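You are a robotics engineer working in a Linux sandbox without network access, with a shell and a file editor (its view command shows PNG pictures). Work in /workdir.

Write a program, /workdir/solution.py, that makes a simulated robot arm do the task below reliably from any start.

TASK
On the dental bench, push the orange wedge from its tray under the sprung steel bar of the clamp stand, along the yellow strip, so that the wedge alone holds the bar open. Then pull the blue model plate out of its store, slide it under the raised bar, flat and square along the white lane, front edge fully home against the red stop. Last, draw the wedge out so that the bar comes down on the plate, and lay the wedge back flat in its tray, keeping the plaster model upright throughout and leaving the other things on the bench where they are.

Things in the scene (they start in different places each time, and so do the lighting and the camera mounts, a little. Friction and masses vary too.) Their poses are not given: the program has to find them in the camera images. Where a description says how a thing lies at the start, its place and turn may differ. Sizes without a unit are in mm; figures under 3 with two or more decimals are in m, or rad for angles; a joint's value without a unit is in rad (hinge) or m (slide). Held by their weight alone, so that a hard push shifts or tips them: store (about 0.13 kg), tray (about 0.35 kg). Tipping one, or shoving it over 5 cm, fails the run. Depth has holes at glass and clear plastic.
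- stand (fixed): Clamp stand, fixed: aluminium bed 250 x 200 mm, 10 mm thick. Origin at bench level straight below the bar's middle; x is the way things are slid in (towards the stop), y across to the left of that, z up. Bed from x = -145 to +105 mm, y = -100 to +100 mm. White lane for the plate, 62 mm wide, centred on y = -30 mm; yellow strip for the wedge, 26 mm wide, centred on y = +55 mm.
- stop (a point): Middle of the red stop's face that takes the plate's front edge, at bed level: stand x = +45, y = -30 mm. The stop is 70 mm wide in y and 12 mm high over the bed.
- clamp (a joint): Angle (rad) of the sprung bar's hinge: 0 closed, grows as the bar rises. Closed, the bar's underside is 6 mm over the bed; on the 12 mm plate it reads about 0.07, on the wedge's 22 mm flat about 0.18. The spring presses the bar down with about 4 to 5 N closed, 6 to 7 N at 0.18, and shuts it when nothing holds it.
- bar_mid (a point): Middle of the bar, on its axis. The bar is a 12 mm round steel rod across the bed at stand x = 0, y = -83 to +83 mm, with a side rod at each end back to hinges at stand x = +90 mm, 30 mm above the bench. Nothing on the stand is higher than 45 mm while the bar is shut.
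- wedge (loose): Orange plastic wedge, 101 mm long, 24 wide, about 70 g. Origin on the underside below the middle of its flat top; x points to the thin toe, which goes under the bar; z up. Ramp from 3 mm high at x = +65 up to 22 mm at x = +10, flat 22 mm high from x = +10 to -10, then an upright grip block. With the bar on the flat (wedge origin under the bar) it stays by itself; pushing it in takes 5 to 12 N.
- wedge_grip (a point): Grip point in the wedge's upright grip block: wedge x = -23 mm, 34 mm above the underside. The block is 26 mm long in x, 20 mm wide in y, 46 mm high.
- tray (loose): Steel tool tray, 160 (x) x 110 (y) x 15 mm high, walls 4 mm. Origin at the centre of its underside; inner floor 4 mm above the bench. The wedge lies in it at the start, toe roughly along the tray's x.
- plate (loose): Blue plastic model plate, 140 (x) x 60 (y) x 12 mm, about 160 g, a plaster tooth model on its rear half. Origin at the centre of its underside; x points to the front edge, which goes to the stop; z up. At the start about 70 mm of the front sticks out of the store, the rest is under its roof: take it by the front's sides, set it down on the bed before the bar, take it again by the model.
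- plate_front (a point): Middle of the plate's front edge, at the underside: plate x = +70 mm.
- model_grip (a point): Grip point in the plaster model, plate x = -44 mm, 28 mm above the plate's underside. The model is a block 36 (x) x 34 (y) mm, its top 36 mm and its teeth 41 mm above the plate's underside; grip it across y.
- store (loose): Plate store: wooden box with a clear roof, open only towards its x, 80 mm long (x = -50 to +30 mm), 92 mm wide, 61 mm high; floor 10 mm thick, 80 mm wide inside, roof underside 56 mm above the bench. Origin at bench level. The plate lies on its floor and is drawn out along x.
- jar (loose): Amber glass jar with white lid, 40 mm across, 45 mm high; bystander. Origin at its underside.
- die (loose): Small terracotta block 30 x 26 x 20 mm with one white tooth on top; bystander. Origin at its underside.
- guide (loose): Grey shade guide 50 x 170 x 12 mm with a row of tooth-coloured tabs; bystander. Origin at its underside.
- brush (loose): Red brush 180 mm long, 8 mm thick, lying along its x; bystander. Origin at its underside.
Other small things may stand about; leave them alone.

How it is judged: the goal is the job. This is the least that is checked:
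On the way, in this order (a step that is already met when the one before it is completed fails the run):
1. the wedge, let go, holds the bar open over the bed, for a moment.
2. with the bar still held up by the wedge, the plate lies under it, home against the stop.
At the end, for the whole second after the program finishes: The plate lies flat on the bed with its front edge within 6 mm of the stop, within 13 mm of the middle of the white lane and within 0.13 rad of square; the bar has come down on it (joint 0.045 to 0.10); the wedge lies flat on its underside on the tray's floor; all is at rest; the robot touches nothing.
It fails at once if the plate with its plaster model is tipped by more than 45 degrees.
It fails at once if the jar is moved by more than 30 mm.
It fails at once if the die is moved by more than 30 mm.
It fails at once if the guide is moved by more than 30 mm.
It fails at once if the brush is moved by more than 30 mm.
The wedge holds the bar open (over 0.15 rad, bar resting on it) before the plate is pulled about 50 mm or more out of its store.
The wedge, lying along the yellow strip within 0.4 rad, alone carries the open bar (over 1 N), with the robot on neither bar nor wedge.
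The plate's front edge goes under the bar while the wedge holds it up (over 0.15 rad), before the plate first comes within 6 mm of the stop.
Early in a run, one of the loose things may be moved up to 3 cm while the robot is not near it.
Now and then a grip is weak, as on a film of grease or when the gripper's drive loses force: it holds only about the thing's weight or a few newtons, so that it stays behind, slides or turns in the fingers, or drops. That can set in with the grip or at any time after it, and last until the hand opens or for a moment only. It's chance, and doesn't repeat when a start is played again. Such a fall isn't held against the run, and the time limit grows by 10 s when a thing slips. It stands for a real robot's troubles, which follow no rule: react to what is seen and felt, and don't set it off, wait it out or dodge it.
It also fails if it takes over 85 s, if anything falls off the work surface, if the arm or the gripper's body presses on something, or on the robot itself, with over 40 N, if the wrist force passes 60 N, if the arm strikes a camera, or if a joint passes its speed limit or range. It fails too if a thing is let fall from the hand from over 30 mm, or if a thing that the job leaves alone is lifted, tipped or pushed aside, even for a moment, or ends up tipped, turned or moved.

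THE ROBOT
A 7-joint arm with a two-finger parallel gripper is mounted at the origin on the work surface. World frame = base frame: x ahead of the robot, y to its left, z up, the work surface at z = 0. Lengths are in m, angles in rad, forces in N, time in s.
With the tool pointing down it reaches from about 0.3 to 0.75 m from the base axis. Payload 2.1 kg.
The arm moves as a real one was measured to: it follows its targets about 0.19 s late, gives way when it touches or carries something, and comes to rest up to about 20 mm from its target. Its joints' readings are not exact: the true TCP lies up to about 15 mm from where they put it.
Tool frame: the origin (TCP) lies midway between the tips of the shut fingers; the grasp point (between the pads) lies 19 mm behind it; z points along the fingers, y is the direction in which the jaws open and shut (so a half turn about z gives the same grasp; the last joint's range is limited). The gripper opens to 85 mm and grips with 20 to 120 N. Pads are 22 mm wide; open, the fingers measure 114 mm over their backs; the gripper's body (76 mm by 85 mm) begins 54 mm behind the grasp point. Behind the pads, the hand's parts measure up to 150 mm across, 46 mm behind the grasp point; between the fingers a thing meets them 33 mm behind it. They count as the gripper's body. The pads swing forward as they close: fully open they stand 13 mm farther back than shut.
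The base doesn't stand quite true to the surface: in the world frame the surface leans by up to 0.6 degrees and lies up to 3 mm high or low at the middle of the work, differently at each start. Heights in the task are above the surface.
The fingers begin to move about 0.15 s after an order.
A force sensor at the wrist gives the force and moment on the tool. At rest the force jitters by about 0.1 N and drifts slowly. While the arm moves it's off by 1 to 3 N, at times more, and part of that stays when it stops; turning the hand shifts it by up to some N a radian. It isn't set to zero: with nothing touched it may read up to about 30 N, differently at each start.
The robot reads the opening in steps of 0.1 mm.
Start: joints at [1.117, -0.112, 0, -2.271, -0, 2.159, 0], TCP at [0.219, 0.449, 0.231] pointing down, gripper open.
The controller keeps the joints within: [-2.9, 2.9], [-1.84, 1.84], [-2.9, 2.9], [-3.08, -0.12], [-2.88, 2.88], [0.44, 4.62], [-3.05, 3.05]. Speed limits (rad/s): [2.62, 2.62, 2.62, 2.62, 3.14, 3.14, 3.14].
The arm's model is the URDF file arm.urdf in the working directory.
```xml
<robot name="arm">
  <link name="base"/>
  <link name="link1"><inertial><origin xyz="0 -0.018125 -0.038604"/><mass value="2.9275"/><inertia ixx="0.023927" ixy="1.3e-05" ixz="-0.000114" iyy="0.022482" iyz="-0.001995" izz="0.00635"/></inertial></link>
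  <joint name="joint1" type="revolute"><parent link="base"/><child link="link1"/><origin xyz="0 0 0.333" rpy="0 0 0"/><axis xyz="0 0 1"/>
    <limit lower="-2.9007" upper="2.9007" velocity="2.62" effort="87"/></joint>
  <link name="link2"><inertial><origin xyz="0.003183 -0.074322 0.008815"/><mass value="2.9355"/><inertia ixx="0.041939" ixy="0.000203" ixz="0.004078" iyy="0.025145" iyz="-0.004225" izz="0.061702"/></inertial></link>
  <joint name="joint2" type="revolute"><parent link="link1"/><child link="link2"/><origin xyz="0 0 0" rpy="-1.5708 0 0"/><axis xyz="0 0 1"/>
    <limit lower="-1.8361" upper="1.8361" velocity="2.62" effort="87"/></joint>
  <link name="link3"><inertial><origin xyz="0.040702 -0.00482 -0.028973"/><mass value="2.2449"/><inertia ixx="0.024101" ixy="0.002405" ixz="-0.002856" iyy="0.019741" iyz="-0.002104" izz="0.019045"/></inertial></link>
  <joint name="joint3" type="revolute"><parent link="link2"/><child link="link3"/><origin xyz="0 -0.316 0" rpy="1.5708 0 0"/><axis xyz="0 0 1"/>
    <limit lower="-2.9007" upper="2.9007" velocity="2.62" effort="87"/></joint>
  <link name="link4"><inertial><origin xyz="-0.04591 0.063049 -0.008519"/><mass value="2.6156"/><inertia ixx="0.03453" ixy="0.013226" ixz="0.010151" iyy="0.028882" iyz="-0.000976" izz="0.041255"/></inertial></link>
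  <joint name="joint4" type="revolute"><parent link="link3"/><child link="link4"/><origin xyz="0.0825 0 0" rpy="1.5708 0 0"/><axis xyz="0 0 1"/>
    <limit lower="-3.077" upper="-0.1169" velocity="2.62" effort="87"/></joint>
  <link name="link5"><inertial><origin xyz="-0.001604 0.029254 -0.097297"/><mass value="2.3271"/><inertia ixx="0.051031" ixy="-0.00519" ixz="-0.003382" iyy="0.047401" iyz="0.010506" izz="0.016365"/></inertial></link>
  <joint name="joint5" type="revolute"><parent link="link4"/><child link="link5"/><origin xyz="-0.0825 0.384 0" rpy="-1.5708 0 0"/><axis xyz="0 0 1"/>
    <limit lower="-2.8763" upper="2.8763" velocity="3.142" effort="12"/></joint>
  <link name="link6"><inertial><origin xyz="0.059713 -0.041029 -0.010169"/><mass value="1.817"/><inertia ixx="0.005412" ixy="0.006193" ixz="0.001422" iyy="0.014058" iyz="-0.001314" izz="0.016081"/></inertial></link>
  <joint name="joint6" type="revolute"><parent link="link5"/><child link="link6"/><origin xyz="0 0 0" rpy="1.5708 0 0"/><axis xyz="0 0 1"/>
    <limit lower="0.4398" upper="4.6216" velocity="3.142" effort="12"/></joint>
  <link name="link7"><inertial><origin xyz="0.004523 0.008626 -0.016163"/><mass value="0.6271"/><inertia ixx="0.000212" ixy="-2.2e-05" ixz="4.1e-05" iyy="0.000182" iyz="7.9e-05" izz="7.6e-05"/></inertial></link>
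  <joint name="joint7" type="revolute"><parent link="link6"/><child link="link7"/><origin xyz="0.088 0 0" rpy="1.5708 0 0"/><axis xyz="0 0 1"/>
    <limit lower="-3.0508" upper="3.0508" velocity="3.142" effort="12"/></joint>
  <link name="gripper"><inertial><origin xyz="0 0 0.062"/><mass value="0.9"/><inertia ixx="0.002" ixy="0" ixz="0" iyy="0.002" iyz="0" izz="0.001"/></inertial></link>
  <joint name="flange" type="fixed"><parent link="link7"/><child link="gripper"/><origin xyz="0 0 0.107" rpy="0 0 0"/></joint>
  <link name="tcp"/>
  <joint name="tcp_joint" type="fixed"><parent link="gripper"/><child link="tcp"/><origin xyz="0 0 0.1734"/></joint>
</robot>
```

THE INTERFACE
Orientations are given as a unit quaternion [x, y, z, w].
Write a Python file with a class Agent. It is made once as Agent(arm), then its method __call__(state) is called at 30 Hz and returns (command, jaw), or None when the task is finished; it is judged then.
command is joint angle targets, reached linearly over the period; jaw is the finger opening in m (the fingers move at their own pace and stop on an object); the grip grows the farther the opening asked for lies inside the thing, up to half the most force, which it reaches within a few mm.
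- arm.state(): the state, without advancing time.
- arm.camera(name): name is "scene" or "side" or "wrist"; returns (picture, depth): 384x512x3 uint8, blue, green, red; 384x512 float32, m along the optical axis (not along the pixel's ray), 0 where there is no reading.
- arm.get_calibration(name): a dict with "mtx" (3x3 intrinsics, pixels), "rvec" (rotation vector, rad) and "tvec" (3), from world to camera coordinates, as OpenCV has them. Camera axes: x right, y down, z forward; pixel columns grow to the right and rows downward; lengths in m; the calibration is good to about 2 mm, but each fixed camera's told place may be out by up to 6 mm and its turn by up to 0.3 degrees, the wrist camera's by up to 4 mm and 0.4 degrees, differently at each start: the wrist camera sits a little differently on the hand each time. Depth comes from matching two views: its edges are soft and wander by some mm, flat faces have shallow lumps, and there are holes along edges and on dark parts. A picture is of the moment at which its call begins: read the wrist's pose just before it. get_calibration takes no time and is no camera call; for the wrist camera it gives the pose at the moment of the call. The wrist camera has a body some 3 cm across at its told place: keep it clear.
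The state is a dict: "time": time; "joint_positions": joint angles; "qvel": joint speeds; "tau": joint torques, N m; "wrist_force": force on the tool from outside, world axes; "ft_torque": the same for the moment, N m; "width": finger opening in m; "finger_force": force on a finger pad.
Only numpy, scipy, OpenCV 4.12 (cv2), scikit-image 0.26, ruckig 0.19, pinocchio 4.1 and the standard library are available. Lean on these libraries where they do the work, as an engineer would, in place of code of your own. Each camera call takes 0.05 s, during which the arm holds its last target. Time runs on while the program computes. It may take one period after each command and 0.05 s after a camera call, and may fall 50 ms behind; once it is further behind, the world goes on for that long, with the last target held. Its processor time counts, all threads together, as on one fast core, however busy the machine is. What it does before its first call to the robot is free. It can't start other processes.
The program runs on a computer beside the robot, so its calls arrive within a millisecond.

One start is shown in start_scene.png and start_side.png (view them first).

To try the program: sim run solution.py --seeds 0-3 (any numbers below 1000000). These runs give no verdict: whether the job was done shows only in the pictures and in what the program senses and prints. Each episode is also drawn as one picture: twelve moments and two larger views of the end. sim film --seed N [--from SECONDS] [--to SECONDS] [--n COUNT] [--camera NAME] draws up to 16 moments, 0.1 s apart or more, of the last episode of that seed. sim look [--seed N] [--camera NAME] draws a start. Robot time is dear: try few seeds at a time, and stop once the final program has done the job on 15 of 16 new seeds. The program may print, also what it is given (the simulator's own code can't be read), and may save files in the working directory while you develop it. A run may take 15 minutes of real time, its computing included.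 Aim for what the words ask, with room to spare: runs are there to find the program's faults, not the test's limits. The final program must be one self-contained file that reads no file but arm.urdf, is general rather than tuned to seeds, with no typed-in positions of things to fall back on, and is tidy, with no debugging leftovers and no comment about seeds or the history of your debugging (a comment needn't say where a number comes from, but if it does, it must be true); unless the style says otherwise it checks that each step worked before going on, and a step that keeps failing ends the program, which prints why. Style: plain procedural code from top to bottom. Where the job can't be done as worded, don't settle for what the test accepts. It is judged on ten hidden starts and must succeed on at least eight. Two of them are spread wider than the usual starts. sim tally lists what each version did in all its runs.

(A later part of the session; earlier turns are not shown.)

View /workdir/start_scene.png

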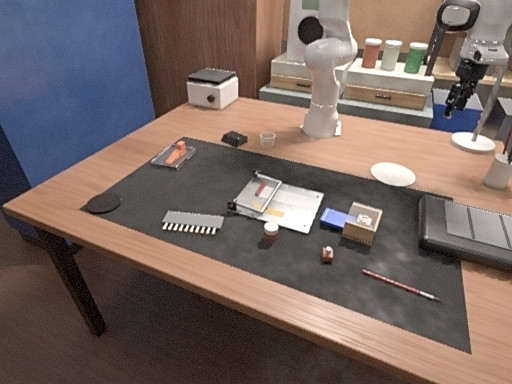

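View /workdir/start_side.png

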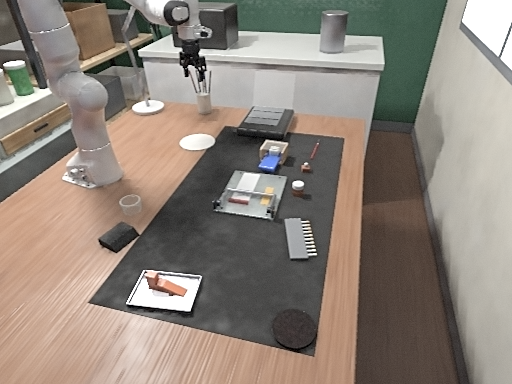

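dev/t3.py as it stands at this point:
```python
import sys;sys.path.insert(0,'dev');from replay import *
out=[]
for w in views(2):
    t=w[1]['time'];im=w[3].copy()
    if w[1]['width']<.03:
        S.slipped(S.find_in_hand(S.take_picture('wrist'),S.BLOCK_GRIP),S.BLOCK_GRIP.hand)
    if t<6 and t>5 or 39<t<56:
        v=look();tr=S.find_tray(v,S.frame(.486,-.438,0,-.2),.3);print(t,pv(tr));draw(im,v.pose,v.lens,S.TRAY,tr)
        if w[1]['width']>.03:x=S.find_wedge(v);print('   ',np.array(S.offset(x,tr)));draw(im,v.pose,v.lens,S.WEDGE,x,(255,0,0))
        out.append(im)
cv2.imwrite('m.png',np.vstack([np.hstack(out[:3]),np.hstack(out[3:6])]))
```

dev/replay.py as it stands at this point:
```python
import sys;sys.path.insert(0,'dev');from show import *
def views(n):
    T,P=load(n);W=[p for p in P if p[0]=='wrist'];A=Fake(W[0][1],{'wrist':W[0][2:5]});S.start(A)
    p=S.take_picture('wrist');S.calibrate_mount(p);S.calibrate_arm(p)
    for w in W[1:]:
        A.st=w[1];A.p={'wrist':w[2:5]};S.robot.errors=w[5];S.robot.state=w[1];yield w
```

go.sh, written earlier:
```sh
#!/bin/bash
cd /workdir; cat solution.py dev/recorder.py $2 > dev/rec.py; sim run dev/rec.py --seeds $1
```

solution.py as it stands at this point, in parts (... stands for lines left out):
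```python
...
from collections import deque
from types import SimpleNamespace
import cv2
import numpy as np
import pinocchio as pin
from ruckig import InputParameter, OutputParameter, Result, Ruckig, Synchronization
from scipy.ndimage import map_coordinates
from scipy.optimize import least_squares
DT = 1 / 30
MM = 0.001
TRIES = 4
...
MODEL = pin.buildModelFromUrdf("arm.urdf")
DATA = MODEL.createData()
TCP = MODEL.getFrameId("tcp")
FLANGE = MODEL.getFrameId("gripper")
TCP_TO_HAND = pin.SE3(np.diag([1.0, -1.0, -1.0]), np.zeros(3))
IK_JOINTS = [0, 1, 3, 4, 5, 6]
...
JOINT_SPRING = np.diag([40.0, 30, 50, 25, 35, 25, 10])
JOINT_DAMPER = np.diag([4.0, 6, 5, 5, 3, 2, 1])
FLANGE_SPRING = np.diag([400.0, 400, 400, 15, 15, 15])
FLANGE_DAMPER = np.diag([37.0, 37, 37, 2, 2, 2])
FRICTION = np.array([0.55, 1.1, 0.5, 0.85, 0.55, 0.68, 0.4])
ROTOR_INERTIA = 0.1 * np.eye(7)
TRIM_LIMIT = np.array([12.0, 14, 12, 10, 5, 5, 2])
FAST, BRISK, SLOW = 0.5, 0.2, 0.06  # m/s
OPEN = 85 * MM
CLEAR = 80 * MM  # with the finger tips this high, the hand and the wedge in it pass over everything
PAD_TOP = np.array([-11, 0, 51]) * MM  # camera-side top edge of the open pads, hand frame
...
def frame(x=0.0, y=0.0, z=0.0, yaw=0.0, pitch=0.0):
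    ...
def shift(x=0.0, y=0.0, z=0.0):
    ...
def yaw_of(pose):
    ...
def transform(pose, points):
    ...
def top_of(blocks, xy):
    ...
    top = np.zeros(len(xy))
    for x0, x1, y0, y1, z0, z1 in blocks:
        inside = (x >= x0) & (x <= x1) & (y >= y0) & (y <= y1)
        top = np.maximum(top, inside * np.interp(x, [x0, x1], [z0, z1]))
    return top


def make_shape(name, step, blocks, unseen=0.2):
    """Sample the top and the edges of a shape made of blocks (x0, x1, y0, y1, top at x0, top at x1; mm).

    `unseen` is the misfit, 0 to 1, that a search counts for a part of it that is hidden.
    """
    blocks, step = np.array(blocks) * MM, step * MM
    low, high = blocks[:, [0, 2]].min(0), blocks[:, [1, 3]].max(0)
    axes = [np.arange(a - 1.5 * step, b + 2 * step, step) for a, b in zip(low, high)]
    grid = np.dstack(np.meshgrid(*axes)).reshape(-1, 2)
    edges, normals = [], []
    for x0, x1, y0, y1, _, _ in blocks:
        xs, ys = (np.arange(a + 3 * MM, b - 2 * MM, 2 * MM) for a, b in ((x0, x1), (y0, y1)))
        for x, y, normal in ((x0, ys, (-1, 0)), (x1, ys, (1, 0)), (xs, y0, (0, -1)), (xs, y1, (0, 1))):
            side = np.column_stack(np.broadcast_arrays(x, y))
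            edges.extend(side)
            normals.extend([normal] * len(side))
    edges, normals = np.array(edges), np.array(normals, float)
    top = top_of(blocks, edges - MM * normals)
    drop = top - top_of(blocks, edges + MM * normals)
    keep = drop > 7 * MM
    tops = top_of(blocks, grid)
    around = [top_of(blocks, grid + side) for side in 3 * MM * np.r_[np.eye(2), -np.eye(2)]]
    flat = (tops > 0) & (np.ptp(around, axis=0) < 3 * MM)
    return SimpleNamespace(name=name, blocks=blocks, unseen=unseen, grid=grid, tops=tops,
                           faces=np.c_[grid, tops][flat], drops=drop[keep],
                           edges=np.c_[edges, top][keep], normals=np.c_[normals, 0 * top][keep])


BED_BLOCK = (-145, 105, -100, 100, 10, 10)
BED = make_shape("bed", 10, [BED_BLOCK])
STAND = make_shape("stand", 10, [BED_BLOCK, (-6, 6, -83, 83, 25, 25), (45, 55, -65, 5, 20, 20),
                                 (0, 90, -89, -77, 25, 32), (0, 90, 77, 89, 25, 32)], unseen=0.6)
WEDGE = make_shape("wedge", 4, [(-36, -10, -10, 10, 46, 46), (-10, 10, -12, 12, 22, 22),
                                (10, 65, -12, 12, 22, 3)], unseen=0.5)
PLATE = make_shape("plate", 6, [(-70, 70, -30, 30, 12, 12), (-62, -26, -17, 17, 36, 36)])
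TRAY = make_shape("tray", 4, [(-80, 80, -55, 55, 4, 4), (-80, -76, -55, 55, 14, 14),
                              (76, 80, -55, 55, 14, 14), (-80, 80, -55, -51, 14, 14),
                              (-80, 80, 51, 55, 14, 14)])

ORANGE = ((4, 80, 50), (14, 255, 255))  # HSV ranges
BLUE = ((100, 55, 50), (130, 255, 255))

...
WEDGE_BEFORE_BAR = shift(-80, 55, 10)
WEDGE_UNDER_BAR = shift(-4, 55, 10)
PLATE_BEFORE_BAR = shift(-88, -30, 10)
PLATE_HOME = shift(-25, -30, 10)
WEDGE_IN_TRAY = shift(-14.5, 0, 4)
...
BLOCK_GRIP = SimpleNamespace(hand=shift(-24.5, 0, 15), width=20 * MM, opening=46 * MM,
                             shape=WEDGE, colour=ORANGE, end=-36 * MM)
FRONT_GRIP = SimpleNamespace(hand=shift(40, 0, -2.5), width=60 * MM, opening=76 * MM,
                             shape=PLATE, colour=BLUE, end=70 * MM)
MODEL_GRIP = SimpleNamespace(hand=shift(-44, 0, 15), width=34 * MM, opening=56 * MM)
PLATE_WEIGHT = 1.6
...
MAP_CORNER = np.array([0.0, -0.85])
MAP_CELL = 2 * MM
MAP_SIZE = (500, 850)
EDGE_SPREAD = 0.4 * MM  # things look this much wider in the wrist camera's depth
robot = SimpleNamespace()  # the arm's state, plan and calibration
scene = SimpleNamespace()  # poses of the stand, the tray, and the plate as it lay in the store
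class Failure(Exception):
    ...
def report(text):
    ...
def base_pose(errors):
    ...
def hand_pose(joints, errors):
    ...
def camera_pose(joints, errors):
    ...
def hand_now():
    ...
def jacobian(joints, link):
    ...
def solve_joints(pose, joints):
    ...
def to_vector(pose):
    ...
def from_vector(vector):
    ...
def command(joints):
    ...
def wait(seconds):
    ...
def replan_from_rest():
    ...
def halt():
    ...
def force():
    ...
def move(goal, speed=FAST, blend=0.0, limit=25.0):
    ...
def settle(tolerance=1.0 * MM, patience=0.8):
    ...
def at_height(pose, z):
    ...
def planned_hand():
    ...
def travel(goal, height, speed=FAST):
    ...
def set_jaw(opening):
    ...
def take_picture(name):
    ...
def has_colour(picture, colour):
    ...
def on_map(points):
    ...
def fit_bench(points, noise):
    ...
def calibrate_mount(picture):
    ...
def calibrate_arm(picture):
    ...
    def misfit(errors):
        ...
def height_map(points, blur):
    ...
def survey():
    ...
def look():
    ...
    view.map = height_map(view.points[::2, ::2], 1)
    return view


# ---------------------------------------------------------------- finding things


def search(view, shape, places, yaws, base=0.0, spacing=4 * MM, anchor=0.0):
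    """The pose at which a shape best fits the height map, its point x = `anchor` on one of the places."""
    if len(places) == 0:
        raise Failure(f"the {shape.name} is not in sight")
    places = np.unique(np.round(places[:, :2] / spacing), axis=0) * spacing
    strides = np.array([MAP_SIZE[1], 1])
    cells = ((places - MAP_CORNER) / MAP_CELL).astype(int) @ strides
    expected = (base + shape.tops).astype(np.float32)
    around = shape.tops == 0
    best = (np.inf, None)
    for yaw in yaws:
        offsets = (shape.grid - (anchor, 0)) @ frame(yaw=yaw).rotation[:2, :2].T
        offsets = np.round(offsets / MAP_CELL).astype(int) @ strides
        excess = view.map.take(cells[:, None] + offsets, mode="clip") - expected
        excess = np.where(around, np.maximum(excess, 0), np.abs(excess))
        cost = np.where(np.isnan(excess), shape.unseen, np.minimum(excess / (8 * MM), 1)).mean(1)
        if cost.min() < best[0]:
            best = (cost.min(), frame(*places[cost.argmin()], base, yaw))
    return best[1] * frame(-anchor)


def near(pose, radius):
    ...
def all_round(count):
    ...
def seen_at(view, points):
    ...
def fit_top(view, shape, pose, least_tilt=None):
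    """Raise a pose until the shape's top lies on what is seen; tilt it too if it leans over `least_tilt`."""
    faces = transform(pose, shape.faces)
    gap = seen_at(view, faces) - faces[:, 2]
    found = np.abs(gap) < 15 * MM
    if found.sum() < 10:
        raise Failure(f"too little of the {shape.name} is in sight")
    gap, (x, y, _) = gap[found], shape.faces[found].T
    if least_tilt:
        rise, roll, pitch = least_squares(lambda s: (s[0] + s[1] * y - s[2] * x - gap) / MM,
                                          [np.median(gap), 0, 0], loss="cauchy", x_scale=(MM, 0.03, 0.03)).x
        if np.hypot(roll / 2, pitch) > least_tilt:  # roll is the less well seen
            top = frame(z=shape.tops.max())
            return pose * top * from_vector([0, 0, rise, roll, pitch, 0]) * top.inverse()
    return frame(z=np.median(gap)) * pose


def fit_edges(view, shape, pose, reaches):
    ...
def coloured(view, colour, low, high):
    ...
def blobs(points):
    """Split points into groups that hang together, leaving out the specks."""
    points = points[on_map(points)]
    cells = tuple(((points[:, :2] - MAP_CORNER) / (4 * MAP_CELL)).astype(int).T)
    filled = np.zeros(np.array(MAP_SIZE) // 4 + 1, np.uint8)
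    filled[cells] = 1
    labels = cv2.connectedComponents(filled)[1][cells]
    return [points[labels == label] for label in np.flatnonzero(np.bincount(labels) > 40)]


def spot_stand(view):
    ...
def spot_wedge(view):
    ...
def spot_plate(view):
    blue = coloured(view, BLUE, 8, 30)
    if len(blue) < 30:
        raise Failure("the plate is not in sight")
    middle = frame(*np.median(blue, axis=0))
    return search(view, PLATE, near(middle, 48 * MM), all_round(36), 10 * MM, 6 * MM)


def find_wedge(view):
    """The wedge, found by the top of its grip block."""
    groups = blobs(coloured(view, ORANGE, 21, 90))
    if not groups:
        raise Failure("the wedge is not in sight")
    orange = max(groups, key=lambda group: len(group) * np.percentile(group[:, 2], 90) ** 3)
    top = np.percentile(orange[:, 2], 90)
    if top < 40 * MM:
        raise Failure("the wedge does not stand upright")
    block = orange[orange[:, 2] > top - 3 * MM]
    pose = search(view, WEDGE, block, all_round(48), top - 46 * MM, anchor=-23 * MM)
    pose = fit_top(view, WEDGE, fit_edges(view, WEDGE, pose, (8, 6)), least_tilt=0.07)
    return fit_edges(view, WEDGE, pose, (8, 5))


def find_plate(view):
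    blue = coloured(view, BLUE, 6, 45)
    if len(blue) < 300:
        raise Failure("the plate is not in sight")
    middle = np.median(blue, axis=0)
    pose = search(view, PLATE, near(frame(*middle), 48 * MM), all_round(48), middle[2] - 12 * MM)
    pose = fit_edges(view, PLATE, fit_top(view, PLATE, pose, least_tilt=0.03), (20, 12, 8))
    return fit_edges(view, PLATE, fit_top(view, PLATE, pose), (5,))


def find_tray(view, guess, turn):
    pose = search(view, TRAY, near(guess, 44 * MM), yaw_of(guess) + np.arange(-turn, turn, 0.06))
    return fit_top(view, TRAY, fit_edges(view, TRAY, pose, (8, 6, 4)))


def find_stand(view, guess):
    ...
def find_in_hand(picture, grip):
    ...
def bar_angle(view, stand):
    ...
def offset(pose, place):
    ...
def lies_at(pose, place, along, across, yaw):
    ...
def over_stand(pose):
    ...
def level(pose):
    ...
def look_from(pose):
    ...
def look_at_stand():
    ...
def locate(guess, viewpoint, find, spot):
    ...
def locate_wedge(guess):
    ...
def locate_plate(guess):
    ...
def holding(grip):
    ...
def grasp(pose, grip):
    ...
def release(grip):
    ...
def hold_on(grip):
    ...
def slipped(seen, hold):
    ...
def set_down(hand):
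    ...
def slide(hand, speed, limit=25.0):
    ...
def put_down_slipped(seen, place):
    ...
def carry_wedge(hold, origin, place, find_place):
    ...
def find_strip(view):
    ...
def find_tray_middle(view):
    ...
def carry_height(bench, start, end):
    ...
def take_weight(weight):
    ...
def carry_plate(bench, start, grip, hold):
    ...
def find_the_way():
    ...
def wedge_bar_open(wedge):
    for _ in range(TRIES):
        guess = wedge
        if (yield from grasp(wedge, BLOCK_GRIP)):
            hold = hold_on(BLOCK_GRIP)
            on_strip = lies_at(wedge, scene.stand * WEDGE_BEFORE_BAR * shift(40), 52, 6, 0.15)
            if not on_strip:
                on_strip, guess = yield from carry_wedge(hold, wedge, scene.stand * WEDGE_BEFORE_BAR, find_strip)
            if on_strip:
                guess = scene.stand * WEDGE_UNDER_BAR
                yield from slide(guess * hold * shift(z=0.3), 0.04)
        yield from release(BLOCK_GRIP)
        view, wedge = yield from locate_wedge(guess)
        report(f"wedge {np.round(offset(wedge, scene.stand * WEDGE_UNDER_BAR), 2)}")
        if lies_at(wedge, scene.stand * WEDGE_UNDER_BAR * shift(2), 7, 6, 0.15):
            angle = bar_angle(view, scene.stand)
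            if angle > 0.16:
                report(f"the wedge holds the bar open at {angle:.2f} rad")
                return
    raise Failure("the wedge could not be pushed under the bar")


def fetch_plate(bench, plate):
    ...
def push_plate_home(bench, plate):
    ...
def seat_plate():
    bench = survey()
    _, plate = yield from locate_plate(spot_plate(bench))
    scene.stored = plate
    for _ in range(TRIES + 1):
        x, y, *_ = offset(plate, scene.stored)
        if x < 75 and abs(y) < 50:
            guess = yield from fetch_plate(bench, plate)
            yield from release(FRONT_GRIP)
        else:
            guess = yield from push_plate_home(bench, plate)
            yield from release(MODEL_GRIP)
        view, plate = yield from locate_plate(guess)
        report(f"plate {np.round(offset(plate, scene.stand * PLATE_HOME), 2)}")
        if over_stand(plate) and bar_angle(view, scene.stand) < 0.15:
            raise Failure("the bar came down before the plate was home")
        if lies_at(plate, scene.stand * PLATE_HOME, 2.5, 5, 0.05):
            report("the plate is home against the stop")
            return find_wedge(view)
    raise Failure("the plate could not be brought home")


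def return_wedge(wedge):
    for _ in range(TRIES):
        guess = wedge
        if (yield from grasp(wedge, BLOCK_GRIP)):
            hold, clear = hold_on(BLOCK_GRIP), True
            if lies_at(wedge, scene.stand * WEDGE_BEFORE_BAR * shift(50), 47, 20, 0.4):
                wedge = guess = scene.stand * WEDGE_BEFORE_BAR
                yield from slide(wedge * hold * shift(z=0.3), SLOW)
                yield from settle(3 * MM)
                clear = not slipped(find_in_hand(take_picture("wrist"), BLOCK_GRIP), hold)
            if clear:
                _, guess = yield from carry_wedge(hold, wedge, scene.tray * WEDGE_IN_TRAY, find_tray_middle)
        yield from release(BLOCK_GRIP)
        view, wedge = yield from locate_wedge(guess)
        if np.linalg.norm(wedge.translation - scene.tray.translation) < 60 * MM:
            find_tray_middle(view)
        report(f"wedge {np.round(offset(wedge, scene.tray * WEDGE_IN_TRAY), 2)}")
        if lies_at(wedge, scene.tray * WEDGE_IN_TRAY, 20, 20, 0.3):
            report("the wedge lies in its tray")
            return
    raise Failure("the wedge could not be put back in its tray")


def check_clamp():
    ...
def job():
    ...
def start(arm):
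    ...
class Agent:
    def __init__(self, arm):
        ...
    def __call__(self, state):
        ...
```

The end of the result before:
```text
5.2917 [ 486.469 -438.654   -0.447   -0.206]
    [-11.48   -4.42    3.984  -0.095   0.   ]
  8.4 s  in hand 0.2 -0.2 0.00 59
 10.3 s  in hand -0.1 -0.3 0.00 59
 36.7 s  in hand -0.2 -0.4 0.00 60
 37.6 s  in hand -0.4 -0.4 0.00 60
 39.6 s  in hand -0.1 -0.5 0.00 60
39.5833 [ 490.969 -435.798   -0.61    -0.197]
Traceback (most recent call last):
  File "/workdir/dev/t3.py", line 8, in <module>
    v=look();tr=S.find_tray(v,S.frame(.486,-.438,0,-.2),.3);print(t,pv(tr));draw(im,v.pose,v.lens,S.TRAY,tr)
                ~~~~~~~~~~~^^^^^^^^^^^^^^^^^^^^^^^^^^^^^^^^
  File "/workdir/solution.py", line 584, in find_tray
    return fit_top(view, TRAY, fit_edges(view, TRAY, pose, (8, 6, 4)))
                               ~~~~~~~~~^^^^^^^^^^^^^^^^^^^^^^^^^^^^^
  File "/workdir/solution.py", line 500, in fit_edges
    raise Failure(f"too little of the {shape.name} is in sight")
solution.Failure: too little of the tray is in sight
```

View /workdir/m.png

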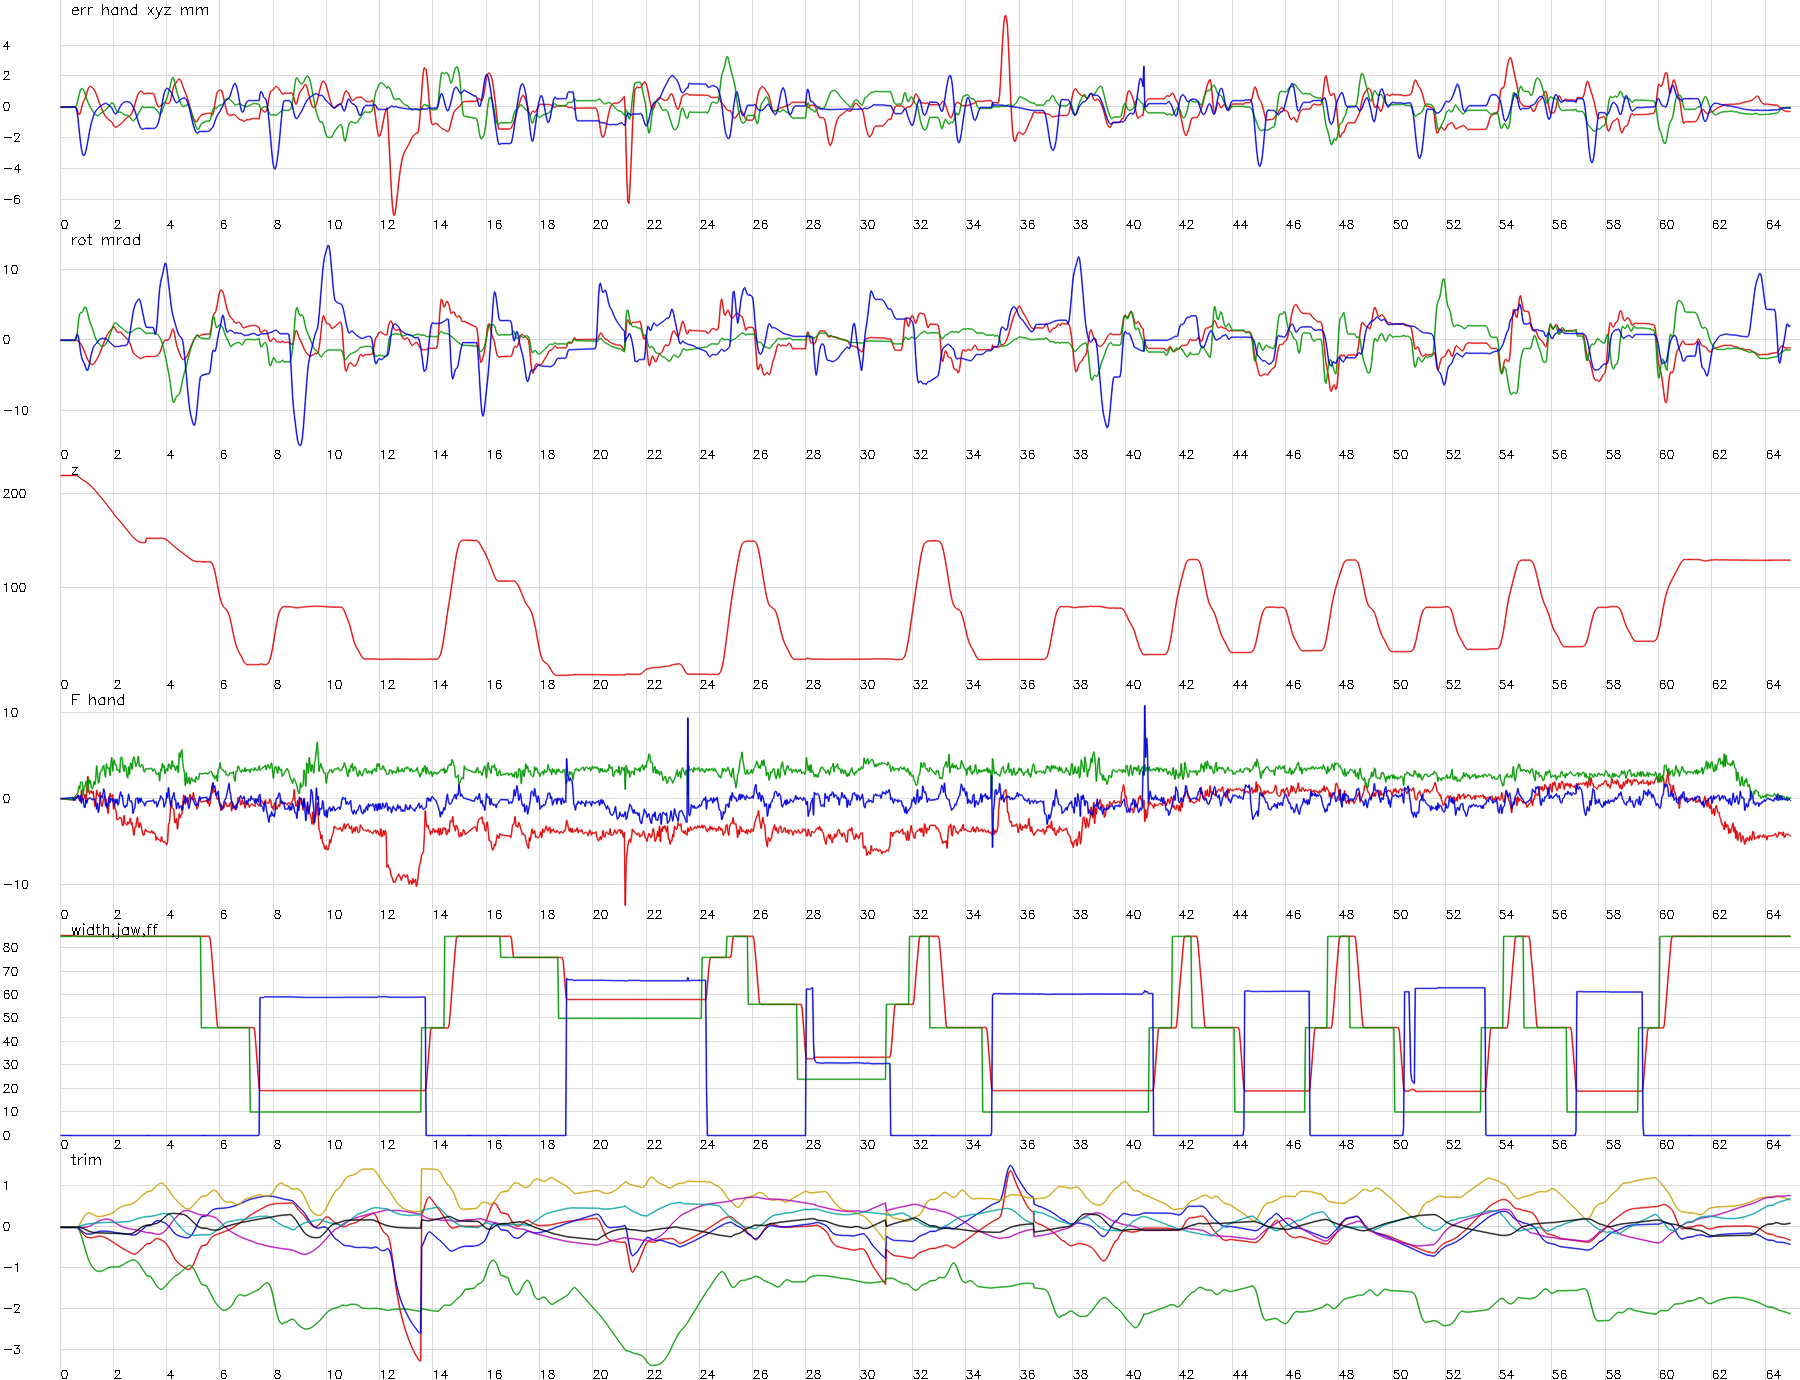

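```bash
cd /workdir; python3 - <<'E'
exec(open('dev/ed.py').read())
rep("def make_shape(name, step, blocks, unseen=0.2):","def make_shape(name, step, blocks, unseen=0.2, above=-1):")
rep("that is hidden.\n","that is hidden;\n    a search uses only the parts higher than `above` mm (by default the surroundings too).\n")
rep("    return SimpleNamespace(name=name, blocks=blocks, unseen=unseen, grid=grid, tops=tops,","    used = tops > above * MM\n    return SimpleNamespace(name=name, blocks=blocks, unseen=unseen, grid=grid[used], tops=tops[used],")
rep('TRAY = make_shape("tray", 4,','TRAY = make_shape("tray", 2,')
rep("(-80, 80, 51, 55, 14, 14)])","(-80, 80, 51, 55, 14, 14)], unseen=1.0, above=4.5)")
rep("cells = ((places - MAP_CORNER) / MAP_CELL).astype(int) @ strides","cells = np.round((places - MAP_CORNER) / MAP_CELL).astype(int) @ strides")
rep("offsets = np.round(offsets / MAP_CELL).astype(int) @ strides","offsets = np.floor(offsets / MAP_CELL).astype(int) @ strides")
rep("np.arange(-turn, turn, 0.06)","np.arange(-turn, turn, 0.04)")
save()
E
rm m.png; time OMP_NUM_THREADS=1 python3 dev/t3.py
```

View /workdir/m.png

```text
5.2917 [ 486.486 -438.651   -0.433   -0.206]
    [-11.497  -4.424   3.97   -0.096   0.   ]
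  8.4 s  in hand 0.2 -0.2 0.00 59
 10.3 s  in hand -0.1 -0.3 0.00 59
 36.7 s  in hand -0.2 -0.4 0.00 60
 37.6 s  in hand -0.4 -0.4 0.00 60
 39.6 s  in hand -0.1 -0.5 0.00 60
39.5833 [ 490.982 -435.79    -0.528   -0.197]
42.4667 [ 490.985 -436.097   -0.58    -0.199]
Traceback (most recent call last):
  File "/workdir/dev/t3.py", line 9, in <module>
    if w[1]['width']>.03:x=S.find_wedge(v);print('   ',np.array(S.offset(x,tr)));draw(im,v.pose,v.lens,S.WEDGE,x,(255,0,0))
                           ~~~~~~~~~~~~^^^
  File "/workdir/solution.py", line 570, in find_wedge
    pose = fit_top(view, WEDGE, fit_edges(view, WEDGE, pose, (8, 6)), least_tilt=0.07)
                                ~~~~~~~~~^^^^^^^^^^^^^^^^^^^^^^^^^^^
  File "/workdir/solution.py", line 502, in fit_edges
    raise Failure(f"too little of the {shape.name} is in sight")
solution.Failure: too little of the wedge is in sight

real	0m2.517s
user	0m2.129s
sys	0m0.391s
```

```text
The path /workdir/m.png does not exist. Please provide a valid path.
```

```bash
cd /workdir; python3 - <<'E'
exec(open('dev/ed.py').read())
between("def find_wedge(view):","def find_plate",'''def wedge_distance(points):
    """Signed distance from the wedge's surface, for points in its frame."""
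    x, y, z = points.T
    block = np.maximum.reduce([-36 * MM - x, x + 10 * MM, np.abs(y) - 10 * MM, -z, z - 46 * MM])
    ramp = 0.945 * (z - 22 * MM) + 0.327 * (x - 10 * MM)
    body = np.maximum.reduce([-10 * MM - x, x - 65 * MM, np.abs(y) - 12 * MM, -z, z - 22 * MM, ramp])
    return np.minimum(block, body)


def find_wedge(view):
    """The wedge's pose, however it lies: its solid is fitted to the orange points from several starts."""
    mask = cv2.erode(has_colour(view, ORANGE).astype(np.uint8), np.ones((3, 3))) > 0
    groups = blobs(view.points[mask & (view.points[..., 2] > 5 * MM)])
    fits = [fit_wedge(group, view.pose.translation) for group in sorted(groups, key=len)[-2:] if len(group) > 700]
    misfit, pose = min(fits, key=lambda fit: fit[0], default=(np.inf, None))
    report(f"misfit {misfit / MM:.2f}")
    if misfit > 1.5 * MM:
        raise Failure("the wedge is not in sight")
    roll, pitch, _ = pin.rpy.matrixToRpy(pose.rotation)
    if abs(roll) < 0.15 and abs(pitch) < 0.06:
        pose = fit_top(view, WEDGE, at_height(level(pose), pose.translation[2]))
        return fit_edges(view, WEDGE, pose, (8, 5))
    return pose


def fit_wedge(points, eye):
    points = points[::len(points) // 250]
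    middle = points.mean(0)
    axis = np.linalg.eigh(np.cov(points[:, :2].T))[1][:, 1]
    sight = (eye - middle) / np.linalg.norm(eye - middle)
    best = (np.inf, None)
    for yaw in np.arctan2(axis[1], axis[0]) + np.array([0, np.pi]):
        for roll, pitch in ((0, 0), (1.57, 0), (-1.57, 0), (3.14, 0.4), (0, -0.6), (0, -1.57)):
            guess = from_vector([*(middle - 10 * MM * sight), roll, pitch, yaw]) * shift(-3, 0, -17)
            local = transform(guess.inverse(), points)
            fit = least_squares(lambda s: wedge_distance(transform(pin.exp6(s), local)) / MM, np.zeros(6),
                                loss="soft_l1", x_scale=[MM] * 3 + [0.03] * 3, max_nfev=15)
            pose = guess * pin.exp6(fit.x).inverse()
            # The points must be on the side of the solid that faces the camera.
            buried = wedge_distance(transform(pose.inverse(), points + 4 * MM * sight)) < 0
            misfit = np.minimum(np.abs(fit.fun), 5).mean() * MM + buried.mean() * 3 * MM
            if misfit < best[0]:
                best = (misfit, pose)
            if misfit < 0.6 * MM:
                return best
    return best


''')
rep(", spacing=4 * MM, anchor=0.0):",", spacing=4 * MM):")
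rep("best fits the height map, its point x = `anchor` on one of the places.","best fits the height map, out of the given places and yaws.")
rep("(shape.grid - (anchor, 0)) @","shape.grid @");rep("best[1] * frame(-anchor)","best[1]")
rep("(10, 65, -12, 12, 22, 3)], unseen=0.5)","(10, 65, -12, 12, 22, 3)])")
rep("np.hypot(roll / 2, pitch) > least_tilt:  # roll is the less well seen","np.hypot(roll, pitch) > least_tilt:")
save()
E
cat > dev/t3.py <<'E'
import sys;sys.path.insert(0,'dev');from replay import *
out=[]
for w in views(2):
    t=w[1]['time'];im=w[3].copy()
    if w[1]['width']>.08 and t>5:
        v=look();t0=time.time()
        try:x=S.find_wedge(v)
        except S.Failure as e:print(e);continue
        print('   ',np.array(S.to_vector(x))*[1e3,1e3,1e3,1,1,1],time.time()-t0);im=cv2.resize(im,None,fx=2,fy=2);draw(im,v.pose,v.lens,S.WEDGE,x,(255,0,0),2)
        c=v.lens@v.pose.actInv(x.translation);u,r=(c[:2]/c[2]*2).astype(int);out.append(cv2.getRectSubPix(im,(400,460),(int(u),int(r))))
out+=[out[0]*0]*10
cv2.imwrite('m.png',np.vstack([np.hstack(out[:5]),np.hstack(out[5:10])]))
E
OMP_NUM_THREADS=1 python3 dev/t3.py
```

View /workdir/m.png

```text
  5.3 s  misfit 0.79
    [ 474.634 -440.159    3.414    0.       0.      -0.338] 0.41474413871765137
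 15.2 s  misfit 0.77
    [537.723 -93.663   9.251   0.      0.     -1.83 ] 0.346390962600708
 16.5 s  misfit inf
the wedge is not in sight
 25.8 s  misfit 0.77
    [537.385 -94.016   9.183   0.      0.     -1.827] 0.3393747806549072
 32.6 s  misfit 0.79
    [537.96  -94.185   9.106   0.      0.     -1.842] 0.341357946395874
 42.5 s  misfit 0.71
    [ 437.302 -426.678   11.495   -0.002    0.126   -0.215] 0.3832719326019287
 48.4 s  misfit 0.73
    [ 432.441 -425.744   11.912    0.018    0.138   -0.159] 0.35387539863586426
 54.9 s  misfit 0.76
    [ 423.338 -422.521   12.992    0.017    0.151   -0.194] 0.3294382095336914
 61.1 s  misfit 0.70
    [ 403.175 -418.082   11.084    0.052   -0.336   -0.223] 0.3491182327270508
 64.1 s  misfit 0.73
    [ 402.457 -419.122   11.134   -0.025   -0.335   -0.169] 0.35570740699768066
 65.0 s  misfit 0.83
    [ 402.264 -418.811   11.137   -0.055   -0.334   -0.162] 0.382293701171875
```

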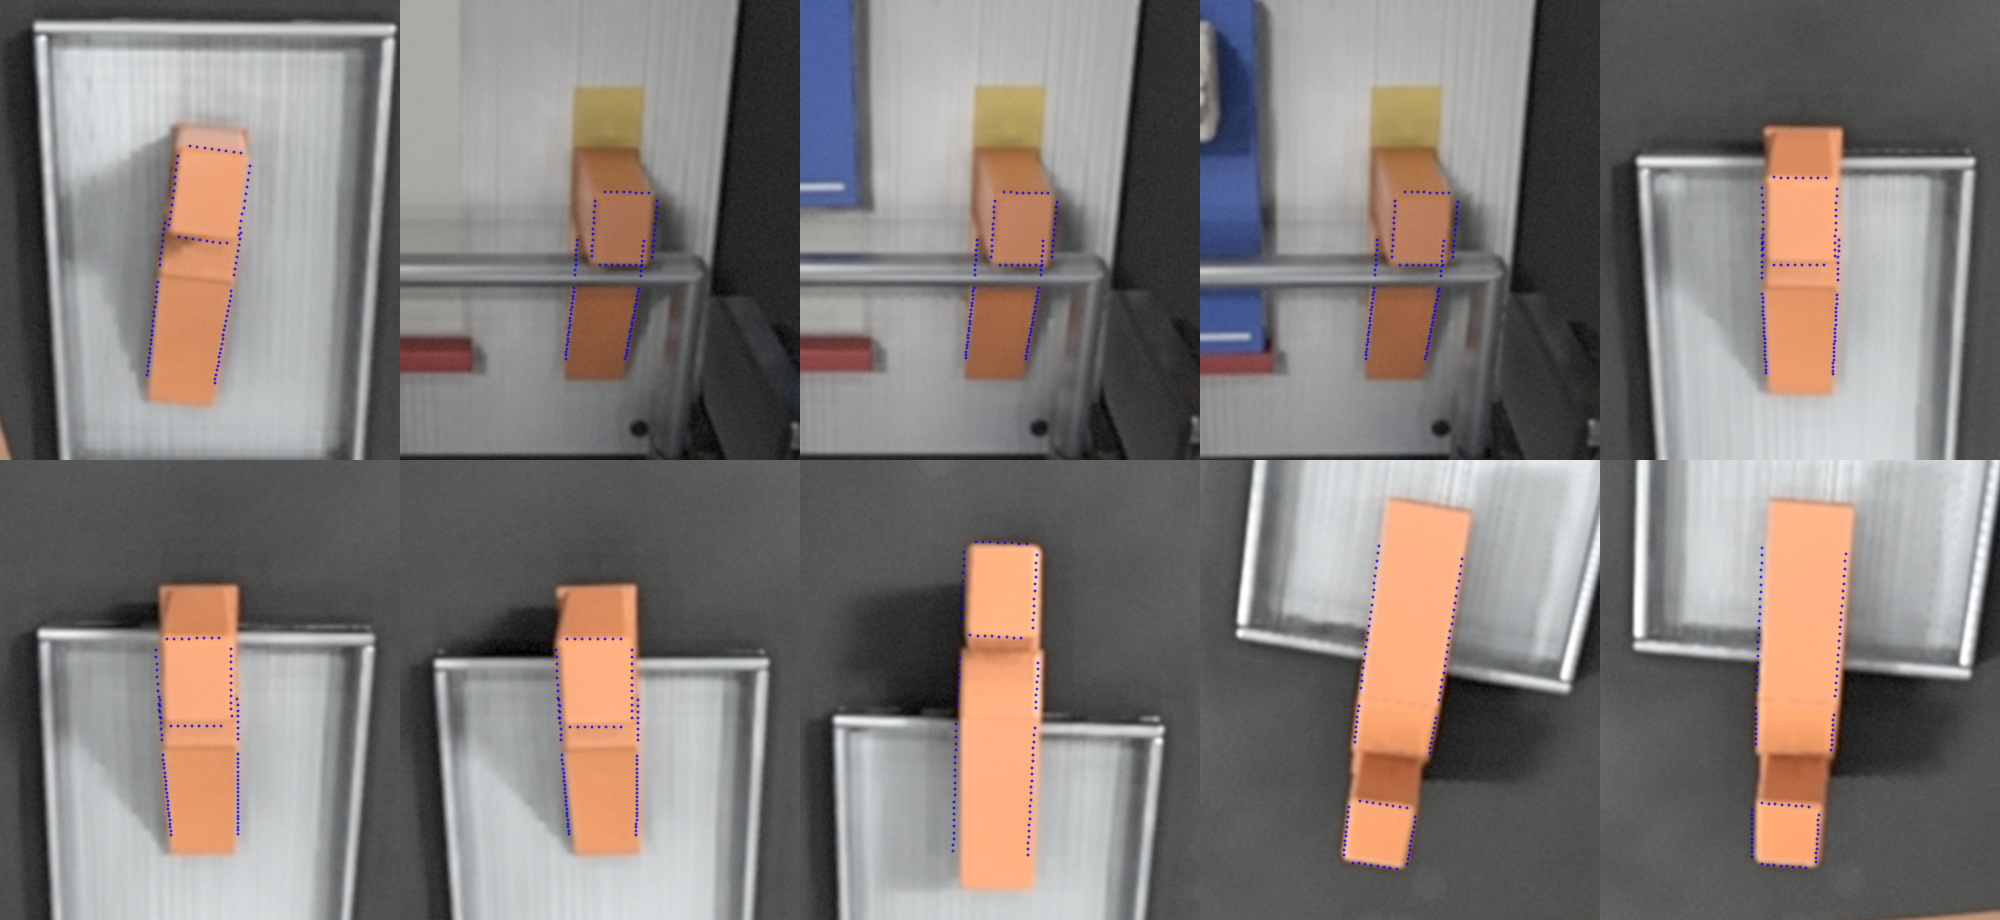

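```bash
cd /workdir; python3 - <<'E'
exec(open('dev/ed.py').read())
rep("misfit < 0.6 * MM","misfit < 0.9 * MM")
rep("labels = cv2.connectedComponents(filled)[1][cells]","labels = cv2.connectedComponents(cv2.dilate(filled, np.ones((2, 2))))[1][cells]")
rep('''    fits = [fit_wedge(group, view.pose.translation) for group in sorted(groups, key=len)[-2:] if len(group) > 700]
''','''    fits = [fit_wedge(group, view.pose.translation) for group in groups
            if len(group) > 700 and 60 * MM < np.linalg.norm(np.ptp(group, axis=0)) < 150 * MM]
''')
rep('report(f"wedge {np.round(offset(wedge, scene.stand * WEDGE_UNDER_BAR), 2)}")','report(f"wedge {np.round(offset(wedge, scene.stand * WEDGE_UNDER_BAR), 2).tolist()}")')
rep("PLATE_HOME), 2)}","PLATE_HOME), 2).tolist()}");rep("WEDGE_IN_TRAY), 2)}","WEDGE_IN_TRAY), 2).tolist()}")
save()
E
OMP_NUM_THREADS=1 python3 dev/t3.py | grep -c misfit.0; OMP_NUM_THREADS=1 python3 dev/t1.py 2>/dev/null| head -9 | cut -c1-130;  dev/go.sh 5-8
```

```text
10
0 [-84.274   3.996 141.437] [480.   -84.     0.    -1.83] [ 474.33 -440.65    0.     -0.1 ] [654.   180.    10.    -2.09] [0.063 0
1 [-83.81    8.054 142.013] [540.     0.     0.    -1.31] [ 403.04 -295.61    0.      0.04] [576.   270.    10.    -1.92] [0.05  0
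2 [-81.553   5.286 145.917] [ 528.   -132.      0.     -1.83] [ 463.07 -437.41    0.      0.  ] [570.  156.   10.   -1.4] [0.049 0
3 [-85.446   4.99  143.26 ] [ 576.   -120.      0.     -1.83] [ 541.27 -408.05    0.      0.05] [444.   192.    10.    -2.27] [0.0
4 [-82.045   5.317 141.35 ] [ 492.   -108.      0.     -1.57] [ 549.5  -399.41    0.      0.3 ] [546.   180.    10.    -1.57] [0.0
5 [-79.248   4.332 144.176] [528.   36.    0.   -1.7] [ 434.07 -296.62    0.      0.22] [558.   294.    10.    -1.92] [0.047 0.162
6 [-82.045   4.055 139.514] [480.  -36.    0.   -1.7] [ 524.32 -281.05    0.      0.18] [654.   198.    10.    -1.92] [0.053 0.216
7 [-82.39    6.584 141.849] [504.  -48.    0.   -1.7] [ 515.03 -336.17    0.      3.  ] [498.   294.    10.    -1.22] [0.048 0.176
8 [-83.271   7.051 142.168] [492.   -72.     0.    -1.44] [ 429.51 -403.23    0.     -0.02] [534.   264.    10.    -1.22] [0.05  0
seed 5: ran (61.57 s, 0.9 s of it while the program computed)
  peaks (forces smoothed over 0.04 s; joint_speed as a share of its limit): {'wrist_N': 9.72, 'joint_speed': 0.72}
  printed:
    record 5
      5.2 s  misfit 0.73
      8.3 s  in hand 0.4 -0.1 0.00 59
     10.4 s  in hand 0.2 0.1 0.00 59
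     15.3 s  misfit 0.84
     15.3 s  wedge [2.68, -3.55, -0.38, 0.01, 0.0]
     15.3 s  the wedge holds the bar open at 0.17 rad
     20.9 s  in hand 5.0 0.1 0.00 65
     20.9 s  the grip has slipped by 5 mm and 0.00 rad
     23.0 s  plate [-142.95, 3.26, -2.79, -0.37, 0.1]
     25.7 s  carry height 18
     32.8 s  plate [7.04, -3.19, -0.14, -0.04, 0.0]
     35.1 s  carry height 18
     41.1 s  plate [-3.28, 0.73, -0.16, 0.0, 0.0]
     47.6 s  plate [-0.05, 0.53, -0.18, -0.0, 0.0]
     47.6 s  the plate is home against the stop
     47.6 s  misfit 0.77
     51.8 s  in hand 0.4 0.1 0.00 60
     52.7 s  in hand 0.3 0.1 0.00 60
     54.8 s  in hand 0.6 0.1 0.00 60
     57.9 s  misfit 0.84
     57.9 s  wedge [-0.15, 0.38, -0.45, 0.02, 0.0]
     57.9 s  the wedge lies in its tray
     60.1 s  done: bar at 0.062 rad, plate 0.4 mm from the stop, 0.3 mm and -0.005 rad off the lane
seed 6: ran (45.96 s, 0.59 s of it while the program computed)
  peaks (forces smoothed over 0.04 s; joint_speed as a share of its limit): {'wrist_N': 6.25, 'joint_speed': 0.64}
  printed:
    record 4
      5.0 s  misfit 0.72
      8.1 s  in hand 1.0 -0.5 0.00 59
     10.2 s  in hand 1.1 -0.5 0.00 59
     15.1 s  misfit 0.70
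     15.1 s  wedge [2.1, -2.29, -0.52, -0.01, 0.0]
     15.1 s  the wedge holds the bar open at 0.17 rad
     21.9 s  in hand 8.9 -0.0 0.02 67
     21.9 s  the grip has slipped by 9 mm and 0.02 rad
     23.7 s  plate [-131.9, 159.21, -3.99, -0.34, 0.12]
     26.0 s  carry height 18
     32.2 s  plate [0.03, 1.72, 0.01, 0.01, 0.0]
     32.2 s  the plate is home against the stop
     32.2 s  misfit 0.72
     36.4 s  in hand 0.5 -0.5 0.00 60
     37.2 s  in hand 0.7 -0.3 0.00 60
     39.3 s  in hand 0.7 -0.3 0.00 60
     42.4 s  misfit 0.74
     42.4 s  wedge [-0.53, 0.33, -0.42, -0.0, 0.0]
     42.4 s  the wedge lies in its tray
     44.6 s  giving up: the plate is not clamped as it should be: bar at 0.060 rad, plate -7.3 mm from the stop, 4.9 mm and 0.012 rad off the lane
seed 7: ran (45.23 s, 0.59 s of it while the program computed)
  peaks (forces smoothed over 0.04 s; joint_speed as a share of its limit): {'wrist_N': 6.5, 'joint_speed': 0.68}
  printed:
    record 6
      5.0 s  misfit 0.69
      8.1 s  in hand -0.1 -0.8 0.00 59
     10.0 s  in hand 0.1 -0.7 0.00 59
     14.9 s  misfit 0.59
     14.9 s  wedge [3.19, -0.36, -0.19, -0.01, 0.0]
     14.9 s  the wedge holds the bar open at 0.17 rad
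     21.2 s  in hand 14.6 -0.1 0.00 66
     21.2 s  the grip has slipped by 15 mm and 0.00 rad
     23.1 s  plate [-244.43, 20.77, -9.91, 0.59, 0.0]
     25.4 s  carry height 18
     31.5 s  plate [-0.39, 0.49, -0.02, 0.0, 0.0]
     31.5 s  the plate is home against the stop
     31.5 s  misfit 0.65
     35.7 s  in hand -0.1 -0.0 0.00 60
     36.5 s  in hand 0.2 -0.1 0.00 60
     38.6 s  in hand 0.1 -0.1 0.00 60
     41.7 s  misfit 0.73
     41.7 s  wedge [-0.38, 0.68, -0.14, 0.0, 0.0]
     41.7 s  the wedge lies in its tray
     43.9 s  done: bar at 0.063 rad, plate 0.3 mm from the stop, 0.4 mm and 0.007 rad off the lane
seed 8: ran (50.42 s, 0.77 s of it while the program computed)
  peaks (forces smoothed over 0.04 s; joint_speed as a share of its limit): {'wrist_N': 6.79, 'joint_speed': 0.77}
  printed:
    record 3
      4.6 s  misfit 0.70
      7.8 s  in hand 0.4 -0.7 0.00 59
      9.6 s  in hand -0.6 -0.8 0.02 59
     14.6 s  misfit 0.83
     14.6 s  wedge [3.26, -1.08, -0.21, -0.01, 0.0]
     14.6 s  the wedge holds the bar open at 0.17 rad
     21.9 s  in hand 6.5 -0.1 0.02 66
     21.9 s  the grip has slipped by 7 mm and 0.02 rad
     23.8 s  plate [-223.75, 128.76, -10.32, -0.13, 0.0]
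     26.2 s  carry height 18
     32.5 s  plate [0.49, 0.15, -0.1, -0.01, 0.0]
     32.5 s  the plate is home against the stop
     32.5 s  misfit 0.65
     36.7 s  in hand -4.7 -0.9 0.00 60
     36.7 s  the grip has slipped by 5 mm and 0.00 rad
     38.5 s  misfit 0.81
     38.5 s  wedge [78.34, 414.33, 5.74, -1.38, 0.0]
     41.4 s  in hand -0.2 -0.7 0.00 60
     42.3 s  in hand -0.0 -0.7 0.00 60
     44.1 s  in hand 0.0 -0.7 0.00 60
     47.1 s  misfit 0.72
     47.1 s  wedge [0.53, -0.9, -0.21, -0.0, 0.0]
     47.1 s  the wedge lies in its tray
     49.0 s  done: bar at 0.061 rad, plate 0.0 mm from the stop, -0.3 mm and -0.009 rad off the lane
seed 5 drawn, picture: /workdir/pics/film_17_5.png
seed 6 drawn, picture: /workdir/pics/film_17_6.png
seed 7 drawn, picture: /workdir/pics/film_17_7.png
seed 8 drawn, picture: /workdir/pics/film_17_8.png
4 run
```

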